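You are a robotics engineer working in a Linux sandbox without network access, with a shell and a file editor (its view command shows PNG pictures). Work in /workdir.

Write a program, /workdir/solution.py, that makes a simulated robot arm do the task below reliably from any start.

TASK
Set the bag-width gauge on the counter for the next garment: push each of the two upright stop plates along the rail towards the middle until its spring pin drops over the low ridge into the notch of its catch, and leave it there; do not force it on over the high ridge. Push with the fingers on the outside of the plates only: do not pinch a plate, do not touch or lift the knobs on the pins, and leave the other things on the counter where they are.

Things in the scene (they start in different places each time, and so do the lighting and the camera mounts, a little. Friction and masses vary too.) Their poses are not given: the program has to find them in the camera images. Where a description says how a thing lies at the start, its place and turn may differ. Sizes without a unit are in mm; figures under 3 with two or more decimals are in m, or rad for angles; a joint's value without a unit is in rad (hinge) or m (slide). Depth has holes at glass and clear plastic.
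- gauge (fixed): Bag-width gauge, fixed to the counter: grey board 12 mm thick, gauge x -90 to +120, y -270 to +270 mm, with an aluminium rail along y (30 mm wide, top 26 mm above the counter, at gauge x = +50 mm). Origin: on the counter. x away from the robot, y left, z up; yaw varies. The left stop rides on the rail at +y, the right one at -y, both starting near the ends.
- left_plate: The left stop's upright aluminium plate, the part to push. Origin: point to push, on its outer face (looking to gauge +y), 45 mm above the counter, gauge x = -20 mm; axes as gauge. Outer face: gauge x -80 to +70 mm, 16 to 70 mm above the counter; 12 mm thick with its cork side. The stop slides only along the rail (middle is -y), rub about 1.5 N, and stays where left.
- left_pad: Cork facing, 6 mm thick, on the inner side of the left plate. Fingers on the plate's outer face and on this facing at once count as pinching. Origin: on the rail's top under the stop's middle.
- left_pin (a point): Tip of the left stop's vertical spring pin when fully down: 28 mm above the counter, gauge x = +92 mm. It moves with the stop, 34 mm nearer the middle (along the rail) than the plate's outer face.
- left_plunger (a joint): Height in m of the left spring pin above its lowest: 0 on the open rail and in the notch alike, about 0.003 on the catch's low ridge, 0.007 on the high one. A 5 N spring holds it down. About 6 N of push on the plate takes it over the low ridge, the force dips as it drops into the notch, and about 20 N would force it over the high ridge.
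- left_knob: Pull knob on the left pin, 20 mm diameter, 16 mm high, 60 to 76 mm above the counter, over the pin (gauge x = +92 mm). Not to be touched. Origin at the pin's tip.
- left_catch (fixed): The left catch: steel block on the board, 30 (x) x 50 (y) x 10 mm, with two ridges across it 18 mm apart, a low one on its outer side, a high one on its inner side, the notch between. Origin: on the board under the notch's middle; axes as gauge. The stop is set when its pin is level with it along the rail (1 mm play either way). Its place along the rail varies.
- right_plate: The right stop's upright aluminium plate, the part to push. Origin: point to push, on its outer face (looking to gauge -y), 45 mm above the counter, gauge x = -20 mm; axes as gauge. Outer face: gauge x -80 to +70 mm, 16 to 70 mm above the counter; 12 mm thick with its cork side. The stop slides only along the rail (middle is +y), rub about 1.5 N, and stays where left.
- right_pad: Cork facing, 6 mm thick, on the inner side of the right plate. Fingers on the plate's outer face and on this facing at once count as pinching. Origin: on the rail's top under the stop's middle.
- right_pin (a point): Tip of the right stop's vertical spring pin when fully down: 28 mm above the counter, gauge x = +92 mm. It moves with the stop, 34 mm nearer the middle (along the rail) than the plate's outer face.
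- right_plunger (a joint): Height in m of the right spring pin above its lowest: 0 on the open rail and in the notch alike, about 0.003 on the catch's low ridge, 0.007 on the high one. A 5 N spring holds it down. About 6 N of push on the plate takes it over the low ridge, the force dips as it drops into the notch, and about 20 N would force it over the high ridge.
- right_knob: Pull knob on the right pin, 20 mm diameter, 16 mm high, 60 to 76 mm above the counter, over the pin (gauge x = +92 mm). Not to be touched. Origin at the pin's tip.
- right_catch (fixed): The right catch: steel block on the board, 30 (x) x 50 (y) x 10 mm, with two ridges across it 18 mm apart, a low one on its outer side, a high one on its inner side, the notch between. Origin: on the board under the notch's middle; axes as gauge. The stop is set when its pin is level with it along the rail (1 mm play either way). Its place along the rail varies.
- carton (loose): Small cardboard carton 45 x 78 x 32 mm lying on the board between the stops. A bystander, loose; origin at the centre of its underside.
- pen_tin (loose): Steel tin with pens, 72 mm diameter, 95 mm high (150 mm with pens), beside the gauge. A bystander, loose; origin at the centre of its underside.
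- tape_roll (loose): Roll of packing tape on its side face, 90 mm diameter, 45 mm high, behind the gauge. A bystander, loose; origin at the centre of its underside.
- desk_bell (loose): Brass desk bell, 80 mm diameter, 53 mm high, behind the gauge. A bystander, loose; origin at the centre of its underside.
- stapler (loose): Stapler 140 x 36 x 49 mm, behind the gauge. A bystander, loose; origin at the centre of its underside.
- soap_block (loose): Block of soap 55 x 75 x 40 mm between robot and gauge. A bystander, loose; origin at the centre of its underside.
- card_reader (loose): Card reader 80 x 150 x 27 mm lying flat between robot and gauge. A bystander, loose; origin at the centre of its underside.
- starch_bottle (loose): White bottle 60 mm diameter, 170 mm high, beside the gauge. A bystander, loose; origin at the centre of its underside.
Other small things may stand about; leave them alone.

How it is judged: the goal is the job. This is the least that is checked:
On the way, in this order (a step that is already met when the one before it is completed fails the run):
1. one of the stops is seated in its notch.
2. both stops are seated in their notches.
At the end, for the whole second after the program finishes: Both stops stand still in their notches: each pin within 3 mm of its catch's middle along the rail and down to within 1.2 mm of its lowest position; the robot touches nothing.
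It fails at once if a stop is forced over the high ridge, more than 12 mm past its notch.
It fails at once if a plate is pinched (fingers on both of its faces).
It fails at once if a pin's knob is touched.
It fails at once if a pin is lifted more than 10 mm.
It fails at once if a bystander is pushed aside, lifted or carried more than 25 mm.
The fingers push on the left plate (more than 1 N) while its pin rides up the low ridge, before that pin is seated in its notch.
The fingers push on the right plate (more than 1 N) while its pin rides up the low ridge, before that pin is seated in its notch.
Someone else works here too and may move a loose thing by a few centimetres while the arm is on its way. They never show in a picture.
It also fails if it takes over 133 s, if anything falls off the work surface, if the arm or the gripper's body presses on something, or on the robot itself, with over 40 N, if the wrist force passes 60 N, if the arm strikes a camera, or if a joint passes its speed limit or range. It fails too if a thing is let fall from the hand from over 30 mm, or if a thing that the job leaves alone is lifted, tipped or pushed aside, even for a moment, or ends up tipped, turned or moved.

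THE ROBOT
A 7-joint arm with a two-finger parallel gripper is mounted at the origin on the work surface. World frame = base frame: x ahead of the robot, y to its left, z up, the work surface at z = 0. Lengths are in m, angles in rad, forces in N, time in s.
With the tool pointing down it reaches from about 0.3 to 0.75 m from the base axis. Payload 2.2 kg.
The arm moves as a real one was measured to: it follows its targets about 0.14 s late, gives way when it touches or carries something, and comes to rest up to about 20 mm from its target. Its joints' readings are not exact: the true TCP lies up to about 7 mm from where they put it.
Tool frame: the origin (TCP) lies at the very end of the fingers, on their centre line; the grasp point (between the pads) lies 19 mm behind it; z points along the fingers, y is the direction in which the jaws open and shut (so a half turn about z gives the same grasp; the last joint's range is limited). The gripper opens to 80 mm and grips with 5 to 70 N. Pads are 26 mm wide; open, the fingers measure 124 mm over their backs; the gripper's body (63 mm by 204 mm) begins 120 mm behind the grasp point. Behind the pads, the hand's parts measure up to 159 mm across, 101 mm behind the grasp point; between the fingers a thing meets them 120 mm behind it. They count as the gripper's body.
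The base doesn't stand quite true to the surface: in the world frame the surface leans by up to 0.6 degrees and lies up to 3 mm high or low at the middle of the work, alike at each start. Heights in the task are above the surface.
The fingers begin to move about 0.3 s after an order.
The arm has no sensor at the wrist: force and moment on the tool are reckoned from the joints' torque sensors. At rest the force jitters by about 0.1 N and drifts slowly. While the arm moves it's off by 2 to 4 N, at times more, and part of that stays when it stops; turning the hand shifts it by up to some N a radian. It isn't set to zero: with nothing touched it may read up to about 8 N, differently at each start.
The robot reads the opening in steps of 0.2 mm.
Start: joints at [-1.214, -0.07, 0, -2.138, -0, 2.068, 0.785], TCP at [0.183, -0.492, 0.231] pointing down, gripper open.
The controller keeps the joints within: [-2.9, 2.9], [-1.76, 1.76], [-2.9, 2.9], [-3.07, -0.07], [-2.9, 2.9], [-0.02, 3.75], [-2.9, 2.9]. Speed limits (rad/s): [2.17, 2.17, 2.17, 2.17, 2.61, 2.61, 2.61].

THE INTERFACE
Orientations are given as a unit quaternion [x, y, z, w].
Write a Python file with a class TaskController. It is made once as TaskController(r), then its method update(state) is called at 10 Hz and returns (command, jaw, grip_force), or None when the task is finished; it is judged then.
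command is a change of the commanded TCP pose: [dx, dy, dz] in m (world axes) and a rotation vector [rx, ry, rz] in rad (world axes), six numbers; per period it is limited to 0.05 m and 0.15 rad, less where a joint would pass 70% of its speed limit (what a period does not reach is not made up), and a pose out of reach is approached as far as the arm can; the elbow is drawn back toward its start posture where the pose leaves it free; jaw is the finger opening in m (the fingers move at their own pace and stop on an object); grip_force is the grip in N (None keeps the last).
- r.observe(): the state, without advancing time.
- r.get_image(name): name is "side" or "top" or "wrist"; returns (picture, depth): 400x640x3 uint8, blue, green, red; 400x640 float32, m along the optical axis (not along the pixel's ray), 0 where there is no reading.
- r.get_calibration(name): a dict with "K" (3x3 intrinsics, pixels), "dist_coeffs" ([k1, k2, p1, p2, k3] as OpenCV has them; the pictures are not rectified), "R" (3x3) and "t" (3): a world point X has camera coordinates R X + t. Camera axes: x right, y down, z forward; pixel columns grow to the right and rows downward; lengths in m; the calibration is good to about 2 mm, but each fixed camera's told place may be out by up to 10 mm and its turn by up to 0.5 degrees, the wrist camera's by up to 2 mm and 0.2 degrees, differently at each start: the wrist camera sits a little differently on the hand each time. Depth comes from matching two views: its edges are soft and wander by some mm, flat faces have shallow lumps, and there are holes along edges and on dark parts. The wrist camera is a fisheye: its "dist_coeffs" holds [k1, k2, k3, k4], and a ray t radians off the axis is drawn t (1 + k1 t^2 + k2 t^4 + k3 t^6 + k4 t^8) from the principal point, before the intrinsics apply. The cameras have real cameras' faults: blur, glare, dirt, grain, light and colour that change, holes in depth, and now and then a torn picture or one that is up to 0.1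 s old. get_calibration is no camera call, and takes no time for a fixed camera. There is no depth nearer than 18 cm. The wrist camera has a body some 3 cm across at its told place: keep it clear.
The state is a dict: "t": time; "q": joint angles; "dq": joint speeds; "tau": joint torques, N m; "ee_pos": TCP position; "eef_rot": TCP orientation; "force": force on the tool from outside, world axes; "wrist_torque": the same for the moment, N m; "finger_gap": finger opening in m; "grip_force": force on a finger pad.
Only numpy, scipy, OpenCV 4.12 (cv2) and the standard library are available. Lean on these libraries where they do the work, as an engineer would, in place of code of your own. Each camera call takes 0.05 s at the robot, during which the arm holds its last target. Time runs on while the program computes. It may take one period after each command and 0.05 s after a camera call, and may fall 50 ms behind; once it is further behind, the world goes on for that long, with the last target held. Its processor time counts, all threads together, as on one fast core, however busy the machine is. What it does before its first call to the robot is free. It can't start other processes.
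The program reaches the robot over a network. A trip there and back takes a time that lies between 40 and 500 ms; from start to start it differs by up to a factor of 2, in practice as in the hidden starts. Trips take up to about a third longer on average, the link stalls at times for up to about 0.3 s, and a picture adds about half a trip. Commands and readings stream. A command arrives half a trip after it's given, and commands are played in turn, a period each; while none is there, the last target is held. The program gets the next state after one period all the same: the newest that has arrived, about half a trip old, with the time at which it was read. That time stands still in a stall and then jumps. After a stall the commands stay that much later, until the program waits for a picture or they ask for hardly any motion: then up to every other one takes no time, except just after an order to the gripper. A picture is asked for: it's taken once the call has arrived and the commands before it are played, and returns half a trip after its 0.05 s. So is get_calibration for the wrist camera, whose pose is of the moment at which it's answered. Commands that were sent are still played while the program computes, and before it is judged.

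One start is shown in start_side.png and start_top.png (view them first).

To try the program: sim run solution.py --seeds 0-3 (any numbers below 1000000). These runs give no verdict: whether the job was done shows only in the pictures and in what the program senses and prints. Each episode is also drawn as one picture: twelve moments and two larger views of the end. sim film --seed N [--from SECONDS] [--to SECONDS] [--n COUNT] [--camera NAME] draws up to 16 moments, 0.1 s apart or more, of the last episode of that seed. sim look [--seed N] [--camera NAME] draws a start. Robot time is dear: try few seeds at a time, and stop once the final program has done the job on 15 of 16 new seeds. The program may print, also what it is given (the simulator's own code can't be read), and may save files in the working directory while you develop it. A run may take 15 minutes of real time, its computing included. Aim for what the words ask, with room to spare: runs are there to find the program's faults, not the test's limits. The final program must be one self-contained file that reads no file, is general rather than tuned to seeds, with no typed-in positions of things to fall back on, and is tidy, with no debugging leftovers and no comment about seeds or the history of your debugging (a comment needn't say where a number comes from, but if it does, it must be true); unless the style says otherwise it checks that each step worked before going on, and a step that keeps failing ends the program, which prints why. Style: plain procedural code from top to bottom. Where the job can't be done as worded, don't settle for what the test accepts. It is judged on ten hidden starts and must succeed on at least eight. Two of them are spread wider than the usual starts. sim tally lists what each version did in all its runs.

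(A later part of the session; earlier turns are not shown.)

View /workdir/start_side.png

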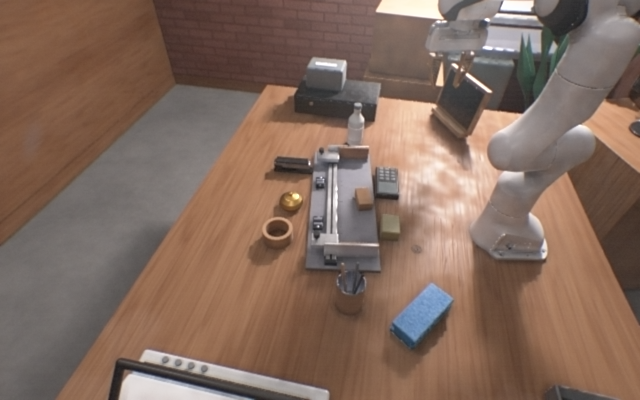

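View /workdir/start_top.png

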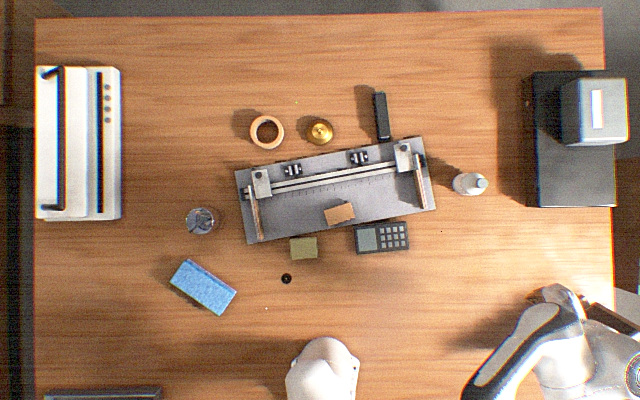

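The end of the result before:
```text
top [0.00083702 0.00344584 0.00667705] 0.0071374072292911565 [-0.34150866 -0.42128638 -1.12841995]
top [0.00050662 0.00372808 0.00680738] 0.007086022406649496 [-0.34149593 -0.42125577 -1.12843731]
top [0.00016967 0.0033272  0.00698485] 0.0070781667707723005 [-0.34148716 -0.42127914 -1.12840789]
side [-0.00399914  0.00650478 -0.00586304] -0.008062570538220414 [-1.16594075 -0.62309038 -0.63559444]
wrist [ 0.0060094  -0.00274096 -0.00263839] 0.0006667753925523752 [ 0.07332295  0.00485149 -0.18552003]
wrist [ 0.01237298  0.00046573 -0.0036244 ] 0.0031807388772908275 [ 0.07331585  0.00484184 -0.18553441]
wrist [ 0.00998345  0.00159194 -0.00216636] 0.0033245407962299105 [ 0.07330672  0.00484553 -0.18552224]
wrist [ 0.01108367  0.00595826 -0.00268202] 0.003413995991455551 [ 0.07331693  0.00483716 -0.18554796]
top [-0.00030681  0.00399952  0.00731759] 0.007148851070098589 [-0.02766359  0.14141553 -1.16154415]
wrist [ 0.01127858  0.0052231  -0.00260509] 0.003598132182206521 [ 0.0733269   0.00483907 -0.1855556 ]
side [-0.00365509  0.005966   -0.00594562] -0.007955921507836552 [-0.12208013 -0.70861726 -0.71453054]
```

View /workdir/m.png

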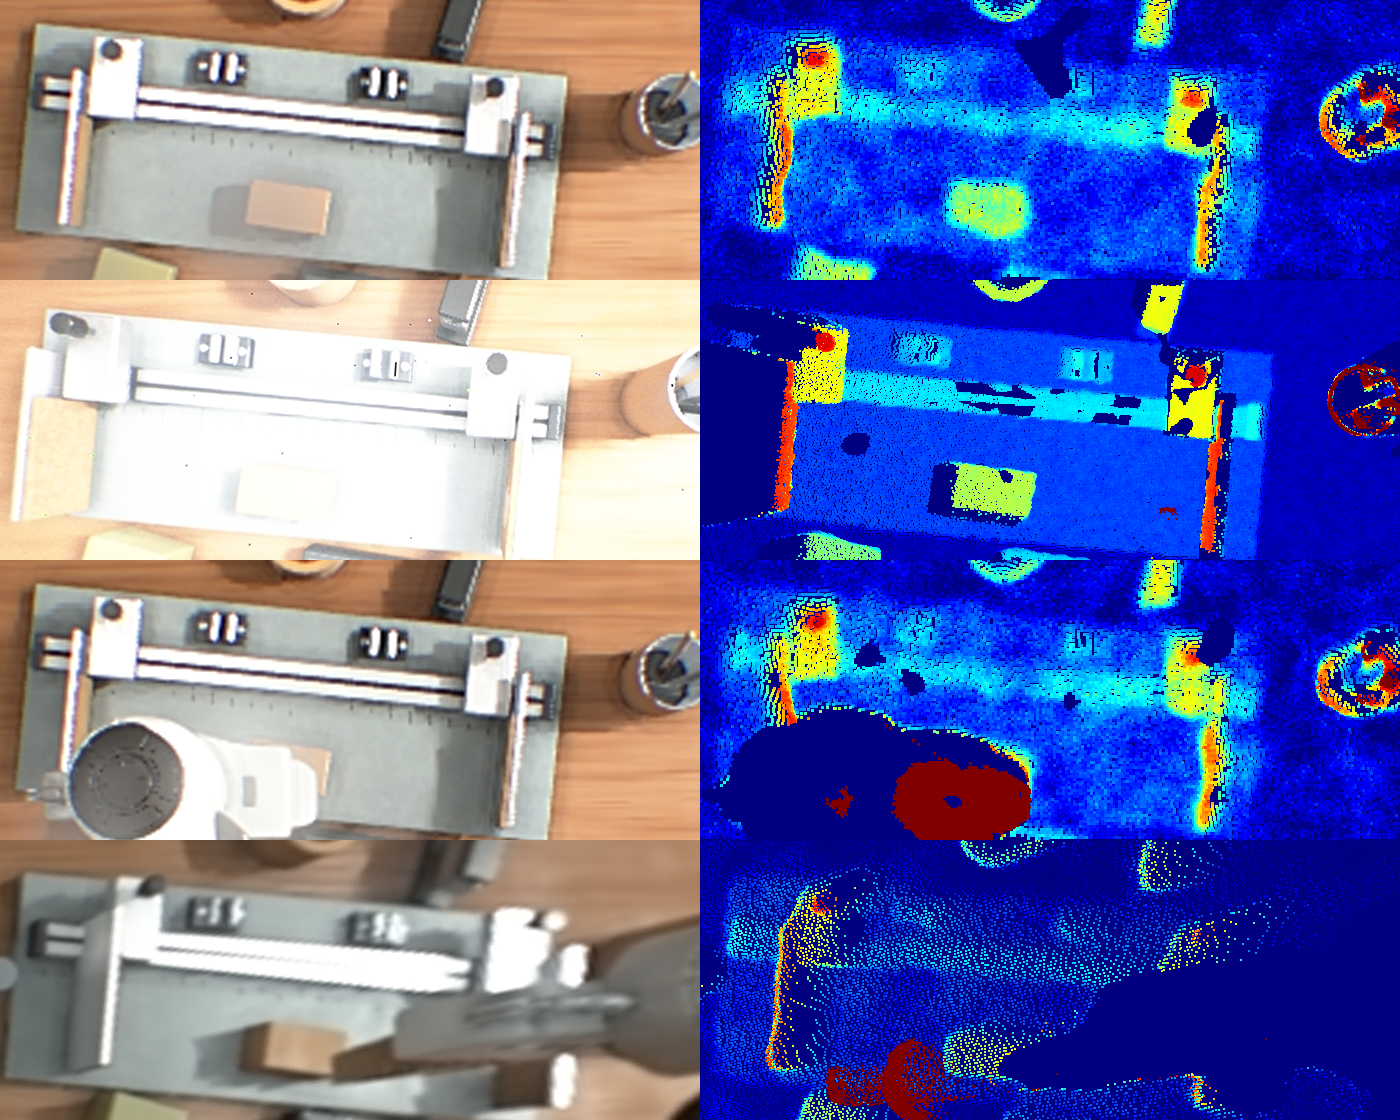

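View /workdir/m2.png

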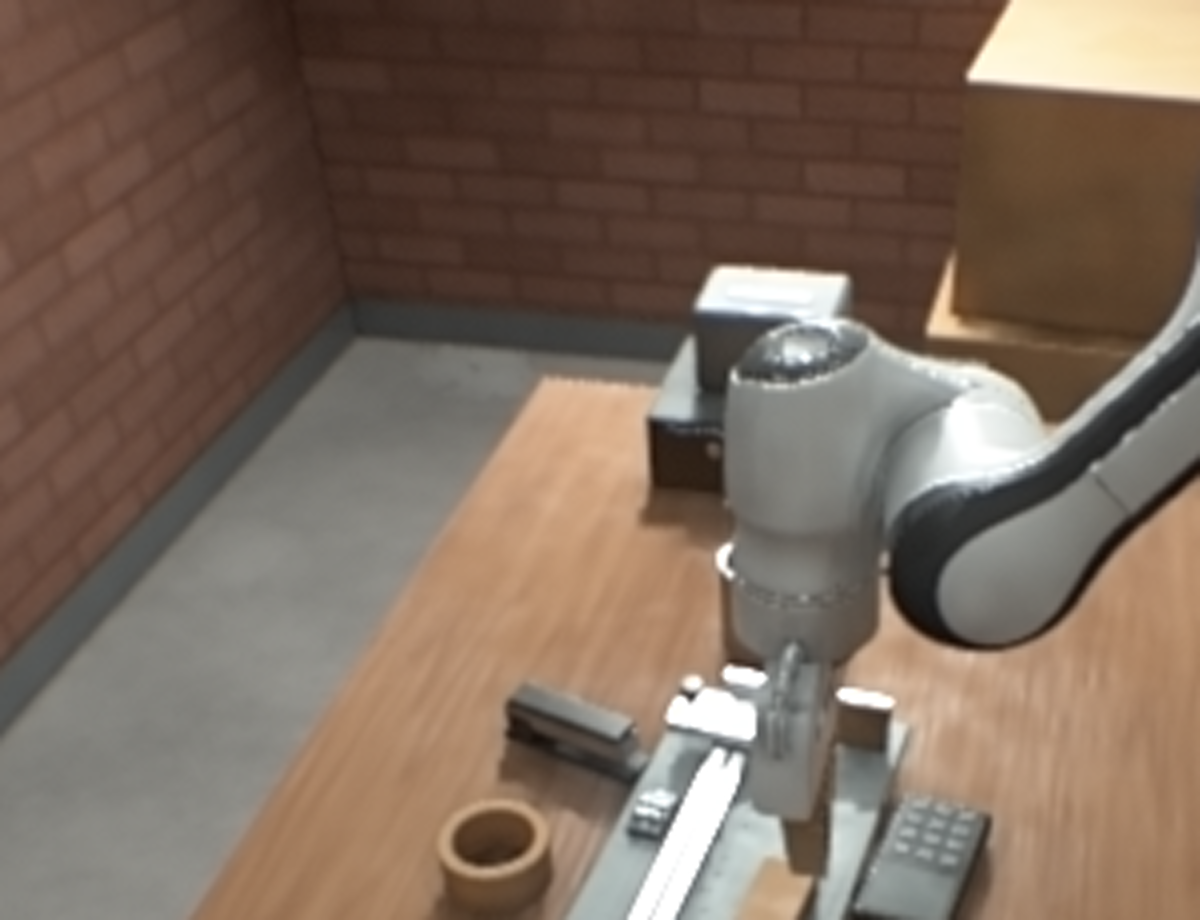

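```bash
cd /workdir; cat > solution.py <<'E'
"""Set the bag-width gauge: push both stop plates inwards until their pins sit in the notches."""
from types import SimpleNamespace

import cv2
import numpy as np
from scipy.ndimage import gaussian_filter1d, uniform_filter1d
from scipy.spatial.transform import Rotation

# The gauge, in its own frame (m); heights are above the counter.
BOARD_X = (-0.090, 0.120)
BOARD_END = 0.270
BOARD_TOP = 0.012
RAIL_X = 0.050
RAIL_TOP = 0.026
PLATE_TOP = 0.070
PLATE_THICKNESS = 0.012
PUSH_X = -0.020
PIN_X = 0.092
PIN_TO_FACE = 0.034
KNOB_TOP = 0.076
CATCH_TOP = 0.022
CATCH_LENGTH = 0.050

PERIOD = 0.1
GRIP = 40.0
FINGER_HALF_WIDTH = 0.013
TRAVEL_HEIGHT = 0.26
LOOK_HEIGHT = 0.14
PUSH_HEIGHT = 0.038


class Failure(Exception):
    pass


def take_view(r, camera):
    picture, depth = r.get_image(camera)
    cal = {key: np.asarray(value, float) for key, value in r.get_calibration(camera).items()}
    rows, cols = np.nonzero(depth > 0)
    keep = (rows + cols) % 2 == 0
    rows, cols = rows[keep], cols[keep]
    lens = cv2.fisheye if camera == "wrist" else cv2
    rays = lens.undistortPoints(np.c_[cols, rows].astype(float)[:, None], cal["K"], cal["dist_coeffs"])[:, 0]
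    points = (np.c_[rays, np.ones(len(rays))] * depth[rows, cols][:, None] - cal["t"]) @ cal["R"]
    points = points[(points[:, 0] > 0.15) & (points[:, 0] < 1.0) & (np.abs(points[:, 1]) < 0.6)]
    plane = fit_counter(points)
    points[:, 2] -= points[:, :2] @ plane[:2] + plane[2]
    return SimpleNamespace(picture=picture, cal=cal, points=points, plane=plane)


def fit_counter(points):
    low = points[np.abs(points[:, 2]) < 0.04][::5]
    basis = np.c_[low[:, :2], np.ones(len(low))]
    plane = np.array([0.0, 0.0, np.percentile(low[:, 2], 30)])
    for band in (0.007, 0.006, 0.005, 0.004, 0.004, 0.004):
        near = np.abs(low[:, 2] - basis @ plane) < band
        plane = np.linalg.lstsq(basis[near], low[near, 2], rcond=None)[0]
    return plane


def turn(yaw):
    return np.array([[np.cos(yaw), -np.sin(yaw)], [np.sin(yaw), np.cos(yaw)]])


def to_gauge(gauge, xy):
    return (xy - gauge.origin) @ turn(gauge.yaw)


def to_world(gauge, x, y, height):
    xy = np.stack([x, y], -1) @ turn(gauge.yaw).T + gauge.origin
    return np.concatenate([xy, (xy @ gauge.plane[:2] + gauge.plane[2] + height)[..., None]], -1)


def fit_gauge(view, origin, yaws, reach, cell):
    """Match the heights of counter, board and rail, within `reach` of `origin` and at each of `yaws`."""
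    rim = 0.03
    x, y = np.meshgrid(np.arange(BOARD_X[0] - rim, BOARD_X[1] + rim, cell) + cell / 2,
                       np.arange(-BOARD_END - rim, BOARD_END + rim, cell) + cell / 2, indexing="ij")
    board = (x > BOARD_X[0]) & (x < BOARD_X[1]) & (np.abs(y) < BOARD_END)
    rail = (np.abs(x - RAIL_X) < 0.015) & (np.abs(y) < BOARD_END - 0.01)
    model = np.dstack([~board, board & ~rail, rail]).astype(np.float32)
    margin = round(reach / cell)
    shape = (x.shape[0] + 2 * margin, x.shape[1] + 2 * margin)
    corner = np.array([BOARD_X[0] - rim, -BOARD_END - rim]) - margin * cell
    points = view.points[view.points[:, 2] < 0.035]
    level = np.digitize(points[:, 2], [BOARD_TOP / 2, (BOARD_TOP + RAIL_TOP) / 2])
    best = None
    for yaw in yaws:
        i, j = np.floor(((points[:, :2] - origin) @ turn(yaw) - corner) / cell).astype(int).T
        inside = (i >= 0) & (i < shape[0]) & (j >= 0) & (j < shape[1])
        votes = np.bincount(((i * shape[1] + j) * 3 + level)[inside], minlength=shape[0] * shape[1] * 3)
        votes = votes.reshape(*shape, 3).astype(np.float32)
        total = votes.sum(2, keepdims=True)
        votes /= np.maximum(total, 1)
        weights = np.float32([[1, -1, -1], [-1, 1, 0], [-1, 0, 1]])
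        score = cv2.matchTemplate(votes, (model - 0 * model) @ weights, cv2.TM_CCORR)
        at = np.unravel_index(score.argmax(), score.shape)
        if best is None or score[at] > best.score:
            seen = (total[at[0]:at[0] + x.shape[0], at[1]:at[1] + x.shape[1]] > 0).sum()
            best = SimpleNamespace(origin=origin + turn(yaw) @ (np.array(at) - margin) * cell, yaw=yaw,
                                   plane=view.plane, score=score[at], match=score[at] / max(seen, 1))
    return best


def find_plate(view, gauge, side):
    x, y = to_gauge(gauge, view.points[:, :2]).T
    top = (x > -0.075) & (x < 0.020) & (np.abs(view.points[:, 2] - PLATE_TOP) < 0.005)
    counts, edges = np.histogram(side * y[top], np.arange(0.02, BOARD_END, 0.001))
    peak = edges[uniform_filter1d(counts.astype(float), 12).argmax()]
    along = side * y[top]
    along = along[np.abs(along - peak) < 0.012]
    return np.mean(np.percentile(along, [5, 95])) + PLATE_THICKNESS / 2


def find_catch(view, gauge, side, face):
    x, y = to_gauge(gauge, view.points[:, :2]).T
    strip = np.abs(x - PIN_X) < 0.011
    edges = np.arange(0.0, face - 0.058, 0.001)
    raised = np.where(view.points[strip, 2] > (BOARD_TOP + CATCH_TOP) / 2, 1.0, -1.0)
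    profile = np.histogram(side * y[strip], edges, weights=raised)[0]
    score = gaussian_filter1d(uniform_filter1d(profile, 50, mode="constant"), 1.5)
    return edges[score.argmax()]


def step(arm, position=None, rotation=None):
    """Send the next target and wait one period."""
    position = arm.position if position is None else position
    rotation = arm.rotation if rotation is None else rotation
    command = np.r_[position - arm.position, (rotation * arm.rotation.inv()).as_rotvec()]
    arm.position, arm.rotation = position, rotation
    yield command


def pointing_down(yaw):
    return Rotation.from_euler("z", yaw) * Rotation.from_euler("x", np.pi)


def glide(arm, position, rotation, speed):
    start, start_rotation = arm.position, arm.rotation
    twist = (rotation * start_rotation.inv()).as_rotvec()
    duration = 1.5 * max(np.linalg.norm(position - start) / speed, np.linalg.norm(twist) / 0.9, 0.2)
    for u in np.linspace(0, 1, int(duration / PERIOD) + 2)[1:]:
        share = u * u * (3 - 2 * u)
        yield from step(arm, start + share * (position - start), Rotation.from_rotvec(share * twist) * start_rotation)


def settle(arm):
    start = arm.state["t"]
    while arm.state["t"] < start + 0.8 or (np.abs(arm.state["dq"]).max() > 0.02 and arm.state["t"] < start + 2.5):
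        yield from step(arm)


def move(arm, position, rotation, speed=0.25, tolerance=0.02):
    yield from glide(arm, position, rotation, speed)
    for _ in range(4):
        yield from settle(arm)
        error = position - arm.state["ee_pos"]
        twist = rotation * Rotation.from_quat(arm.state["eef_rot"]).inv()
        print(f"  {arm.state['t']:.1f} err", np.round(error * 1000, 1), np.round(twist.as_rotvec(), 3))
        if np.linalg.norm(error) < tolerance:
            return
        yield from glide(arm, arm.position + 0.8 * error, twist ** 0.8 * arm.rotation, speed)


def job(r, arm):
    view = take_view(r, "top")
    gauge = fit_gauge(view, np.array([0.55, 0.0]), np.radians(np.arange(-45, 46, 3)), 0.25, 0.006)
    print(gauge)
    yield from glide(arm, np.r_[arm.position[:2], TRAVEL_HEIGHT], arm.rotation, 0.25)
    yield from move(arm, to_world(gauge, -0.06, 0.0, TRAVEL_HEIGHT), pointing_down(gauge.yaw))
    view = take_view(r, "wrist")
    gauge = fit_gauge(view, gauge.origin, gauge.yaw + np.radians(np.arange(-4, 4.1, 0.5)), 0.04, 0.003)
    print(gauge)
    hand = pointing_down(gauge.yaw + np.pi / 2)
    for side in (-1, 1):
        face = find_plate(view, gauge, side)
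        notch = find_catch(view, gauge, side, face)
        print("survey", side, face, notch)
    for side in (-1, 1):
        look = to_world(gauge, 0.02, side * 0.16 - 0.06, LOOK_HEIGHT)
        yield from move(arm, look, hand)
        view = take_view(r, "wrist")
        gauge.plane = view.plane
        face = find_plate(view, gauge, side)
        notch = find_catch(view, gauge, side, face)
        print(side, face, notch)
        start = face + FINGER_HALF_WIDTH + 0.018
        yield from move(arm, to_world(gauge, PUSH_X, side * start, 0.10), hand, tolerance=0.005)
        yield from move(arm, to_world(gauge, PUSH_X, side * start, PUSH_HEIGHT), hand, 0.08, tolerance=0.005)
        take_view(r, "wrist")
        inward = np.r_[turn(gauge.yaw) @ [0, -side], 0]
        seat = notch + PIN_TO_FACE + FINGER_HALF_WIDTH
        forces = []
        while True:
            x, y = to_gauge(gauge, arm.state["ee_pos"][:2])
            togo = side * y - seat
            force = -arm.state["force"] @ inward
            lead = side * (y - to_gauge(gauge, arm.position[:2])[1])
            if togo > 0.022:
                forces.append(force)
            rise = force - np.median(forces[-10:])
            error = to_world(gauge, PUSH_X, y, PUSH_HEIGHT) - arm.state["ee_pos"]
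            arm.trace.append((side, arm.state["t"], togo, force, rise, lead, x - PUSH_X, error[2]))
            if rise > 11 or togo < -0.005 or lead > 0.04:
                break
            speed = 0.025 if togo > 0.045 else 0.006
            yield from step(arm, arm.position + inward * speed * PERIOD + 0.04 * error)
        for _ in range(10):
            yield from step(arm)
            y = to_gauge(gauge, arm.state["ee_pos"][:2])[1]
            force = -arm.state["force"] @ inward
            arm.trace.append((side, arm.state["t"], side * y - seat, force, force - np.median(forces[-10:]), side * (y - to_gauge(gauge, arm.position[:2])[1]), 0, 0))
        take_view(r, "wrist")
        yield from move(arm, to_world(gauge, PUSH_X, side * (seat + 0.02), PUSH_HEIGHT), hand, 0.05)
        yield from glide(arm, to_world(gauge, PUSH_X, side * (seat + 0.02), LOOK_HEIGHT), hand, 0.2)
        yield from move(arm, look, hand)
        view = take_view(r, "wrist")
        print("after", find_plate(view, gauge, side) - PIN_TO_FACE - notch)


class TaskController:
    def __init__(self, r):
        state = r.observe()
        self.arm = SimpleNamespace(state=state, position=np.array(state["ee_pos"]),
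                                   rotation=Rotation.from_quat(state["eef_rot"]), trace=[])
        self.steps = job(r, self.arm)

    def update(self, state):
        self.arm.state = state
        command = next(self.steps, None)
        return None if command is None else (command, 0.0, GRIP)
E
cat > wrap.txt <<'E'

import pickle as _pk, time as _tm
class _R:
    def __init__(s,r): s.r=r; s.shots=[]
    def observe(s): return s.r.observe()
    def get_image(s,n):
        a=s.r.get_image(n); s.shots.append([n,a[0],a[1],None,s.r.observe()]); return a
    def get_calibration(s,n):
        c=s.r.get_calibration(n)
        if s.shots: s.shots[-1][3]=c
        return c
_T=TaskController
class TaskController(_T):
    def __init__(s,r):
        s.rr=_R(r); s.log=[]; super().__init__(s.rr)
    def update(s,st):
        out=None
        try:
            out=super().update(st); s.log.append((st,s.arm.position.copy())); return out
        finally:
            if out is None:
                import os
                tag='%d_%d'%(_tm.time(),os.getpid()); print('log',tag)
                _pk.dump((s.rr.shots,s.log,getattr(s.arm,'trace',None)),open(f'/workdir/d/run_{tag}.pkl','wb'))
E
cat > t.py <<'E'
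import pickle,glob,time
from solution import *
class Fake:
    def __init__(s,sh): s.sh=sh
    def get_image(s,n): return s.sh[1],s.sh[2]
    def get_calibration(s,n): return s.sh[3]
def V(sh): return take_view(Fake(sh),sh[0])
if __name__=='__main__':
  shots,log=pickle.load(open(sorted(glob.glob('d/probe*'))[-1],'rb'))
  for i in (0,1):
    t=time.process_time();g=fit_gauge(V(shots[i]),np.array([0.55, 0.0]), np.radians(np.arange(-45, 46, 3)), 0.25, 0.006);print(g,time.process_time()-t)
  for i in (6,7,9):
    t=time.process_time();v=V(shots[i]);h=fit_gauge(v,g.origin, g.yaw + np.radians(np.arange(-4, 4.1, 0.5)), 0.04, 0.003);print(h,time.process_time()-t)
    for s in (-1,1):
        f=find_plate(v,h,s);print(f,find_catch(v,h,s,f))
E
python3 t.py
```

```text
namespace(origin=array([0.55030458, 0.06029848]), yaw=np.float64(-0.10471975511965978), plane=array([0.00122962, 0.00337132, 0.00630729]), score=np.float32(2566.0999), match=np.float64(0.6372237033810839)) 0.51706943
namespace(origin=array([0.55030458, 0.06029848]), yaw=np.float64(-0.10471975511965978), plane=array([0.00083995, 0.00365461, 0.00646821]), score=np.float32(2584.9), match=np.float64(0.6412552474184445)) 0.5205644599999999
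namespace(origin=array([0.55277023, 0.05405985]), yaw=np.float64(-0.08726646259971649), plane=array([ 0.01011508,  0.00151674, -0.0022449 ]), score=np.float32(11511.7705), match=np.float64(0.8791637778992286)) 0.13509296000000015
0.22377315540710946 0.082
0.21571373130273813 0.081
namespace(origin=array([0.55355463, 0.0630256 ]), yaw=np.float64(-0.08726646259971649), plane=array([ 0.01111476,  0.00597219, -0.00267912]), score=np.float32(11411.288), match=np.float64(0.8762411184778853)) 0.13046650999999976
0.230458488105462 0.091
0.20842315511941645 0.073
namespace(origin=array([0.55386584, 0.06598332]), yaw=np.float64(-0.09599310885968813), plane=array([ 0.01123685,  0.0052289 , -0.00258767]), score=np.float32(10910.707), match=np.float64(0.8618932799786713)) 0.12396543000000015
0.23381032840157023 0.094
0.20498977384413258 0.07100000000000001
```

```bash
cd /workdir; cat solution.py wrap.txt > dev.py; sim run dev.py --seeds 0-1
```

```text
seed 0: ran (74.33 s, 0.27 s of it while the program computed)
  peaks (forces smoothed over 0.04 s; joint_speed as a share of its limit): {'wrist_N': 15.26, 'joint_speed': 0.43}
  printed:
    namespace(origin=array([0.55030458, 0.06029848]), yaw=np.float64(-0.10471975511965978), plane=array([0.00122962, 0.00337132, 0.00630729]), score=np.float32(2566.0999), match=np.float64(0.6372237033810839))
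      7.4 err [ 7.5 -1.2  2.4] [-0.017 -0.008 -0.011]
    namespace(origin=array([0.55303169, 0.05704843]), yaw=np.float64(-0.08726646259971649), plane=array([ 0.01110166,  0.00428248, -0.00289673]), score=np.float32(11438.147), match=np.float64(0.8625403409198025))
    survey -1 0.2253950537710438 0.085
    survey 1 0.21372930817108587 0.078
      13.0 err [ 5.9 -3.3  1.3] [-0.005 -0.008  0.011]
    -1 0.23057182564807835 0.088
      15.3 err [0.6 0.3 2.5] [-0.005 -0.012  0.012]
      17.3 err [ 0.8 -1.2 -0. ] [-0.003 -0.011  0.008]
      38.1 err [ 1.6 -0.  -0.2] [ 0.011 -0.013  0.003]
      40.2 err [2.7 5.1 4. ] [0.02  0.003 0.006]
    after -2.528033254327322e-05
      45.6 err [2.2 1.5 2.4] [-0.01   0.007 -0.009]
    1 0.20991353291402037 0.074
      48.3 err [7.2 1.3 1.2] [-0.014 -0.016 -0.009]
      49.6 err [ 1.8  1.2 -0.5] [-0.005 -0.004 -0.003]
      51.6 err [ 0.7  2.  -0.7] [ 0.    -0.012 -0.001]
      69.8 err [2.3 3.1 0.4] [-0.013  0.006 -0.011]
      72.0 err [1.7 3.  2.6] [-0.005  0.009  0.013]
    after 0.0012860738911520259
    log 1799213280_2346
seed 1: ran (72.49 s, 0.39 s of it while the program computed)
  peaks (forces smoothed over 0.04 s; joint_speed as a share of its limit): {'wrist_N': 14.7, 'joint_speed': 0.42}
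  printed:
    namespace(origin=array([ 0.53838833, -0.05307701]), yaw=np.float64(-0.10471975511965978), plane=array([ 0.00347504,  0.01044509, -0.00517402]), score=np.float32(2616.4668), match=np.float64(0.6394102631659335))
      6.9 err [ 7.  -3.2  2.1] [-0.018 -0.005 -0.011]
    namespace(origin=array([ 0.54827354, -0.07231974]), yaw=np.float64(-0.11344640137963143), plane=array([ 0.01015231,  0.00083839, -0.0005445 ]), score=np.float32(11894.3545), match=np.float64(0.8810632957175926))
    survey -1 0.23128609686265159 0.064
    survey 1 0.24232454922297045 0.066
      11.8 err [ 4.9 -3.8  1.5] [-0.001 -0.008  0.011]
    -1 0.23693366066052313 0.069
      14.3 err [1.5 1.  2.7] [-0.004 -0.013  0.009]
      16.4 err [ 0.4 -1.3  0.2] [-0.004 -0.011  0.004]
      33.3 err [ 4.3 -4.6 -0.2] [-0.001 -0.005  0.009]
      35.5 err [2.5 2.5 4.7] [0.013 0.003 0.009]
    after -0.0012266078281685383
      39.4 err [ 1.4 -3.2  4.8] [-0.023 -0.015 -0.01 ]
    1 0.23844934771112203 0.06
      44.1 err [5.9 4.3 1. ] [ 0.001 -0.009 -0.007]
      45.3 err [ 1.6  2.5 -0.8] [ 0.005 -0.001 -0.01 ]
      47.3 err [0.2 3.7 0. ] [ 0.008 -0.009 -0.008]
      67.7 err [ 3.1  1.  -0.1] [-0.015 -0.006 -0.008]
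      69.8 err [ 1.8 -2.   3.4] [-0.012  0.009  0.015]
    after 0.0024972618985489026
    log 1799213275_2345
seed 0 drawn, picture: /workdir/pics/film_3_0.png
seed 1 drawn, picture: /workdir/pics/film_3_1.png
2 run
```

```bash
cd /workdir; cat > plot.py <<'E'
import pickle,glob,sys,cv2,numpy as np
fs=sorted(glob.glob('d/run*'))[-int(sys.argv[1]):]
rows=[]
for f in fs:
    shots,log,tr=pickle.load(open(f,'rb')); tr=np.array(tr); r=[]
    for s in (-1,1):
        a=tr[tr[:,0]==s]; im=np.full((300,700,3),255,'u1')
        X=lambda v:(600-np.asarray(v)*1000*6).astype(int); Y=lambda v:(240-np.asarray(v)*12).astype(int)
        for k in range(-10,100,10): cv2.line(im,(int(X(k/1000)),0),(int(X(k/1000)),300),(220,)*3 if k else (0,0,0))
        for k in range(-5,20,5): cv2.line(im,(0,int(Y(k))),(700,int(Y(k))),(220,)*3 if k else (0,0,0))
        if len(a):
          for col,v in (((0,0,255),a[:,4]),((255,0,0),a[:,5]*1000*.5),((0,160,0),a[:,6]*1000),((0,160,160),a[:,7]*1000),((200,0,200),a[:,3]-a[0,3])):
            cv2.polylines(im,[np.c_[X(a[:,2]),Y(v)].astype('i4')],False,col,1,cv2.LINE_AA)
          for x,y in zip(X(a[:,2]),Y(a[:,4])): cv2.circle(im,(int(x),int(y)),2,(0,0,255),-1)
        cv2.putText(im,f[-12:-4],(5,15),0,.5,(0,0,0)); r.append(im)
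    rows.append(np.hstack(r))
cv2.imwrite('m.png',np.vstack(rows))
E
python3 plot.py 2; python3 -c "
import pickle,glob,cv2,numpy as np
shots,log,tr=pickle.load(open(sorted(glob.glob('d/run*'))[-2],'rb'))
a=[s[1] for s in shots[2:]]
cv2.imwrite('m2.png',np.vstack([np.hstack([a[i],a[i+4]]) for i in range(4)]))"
```

View /workdir/m.png

View /workdir/m2.png

View /workdir/pics/film_3_1.png

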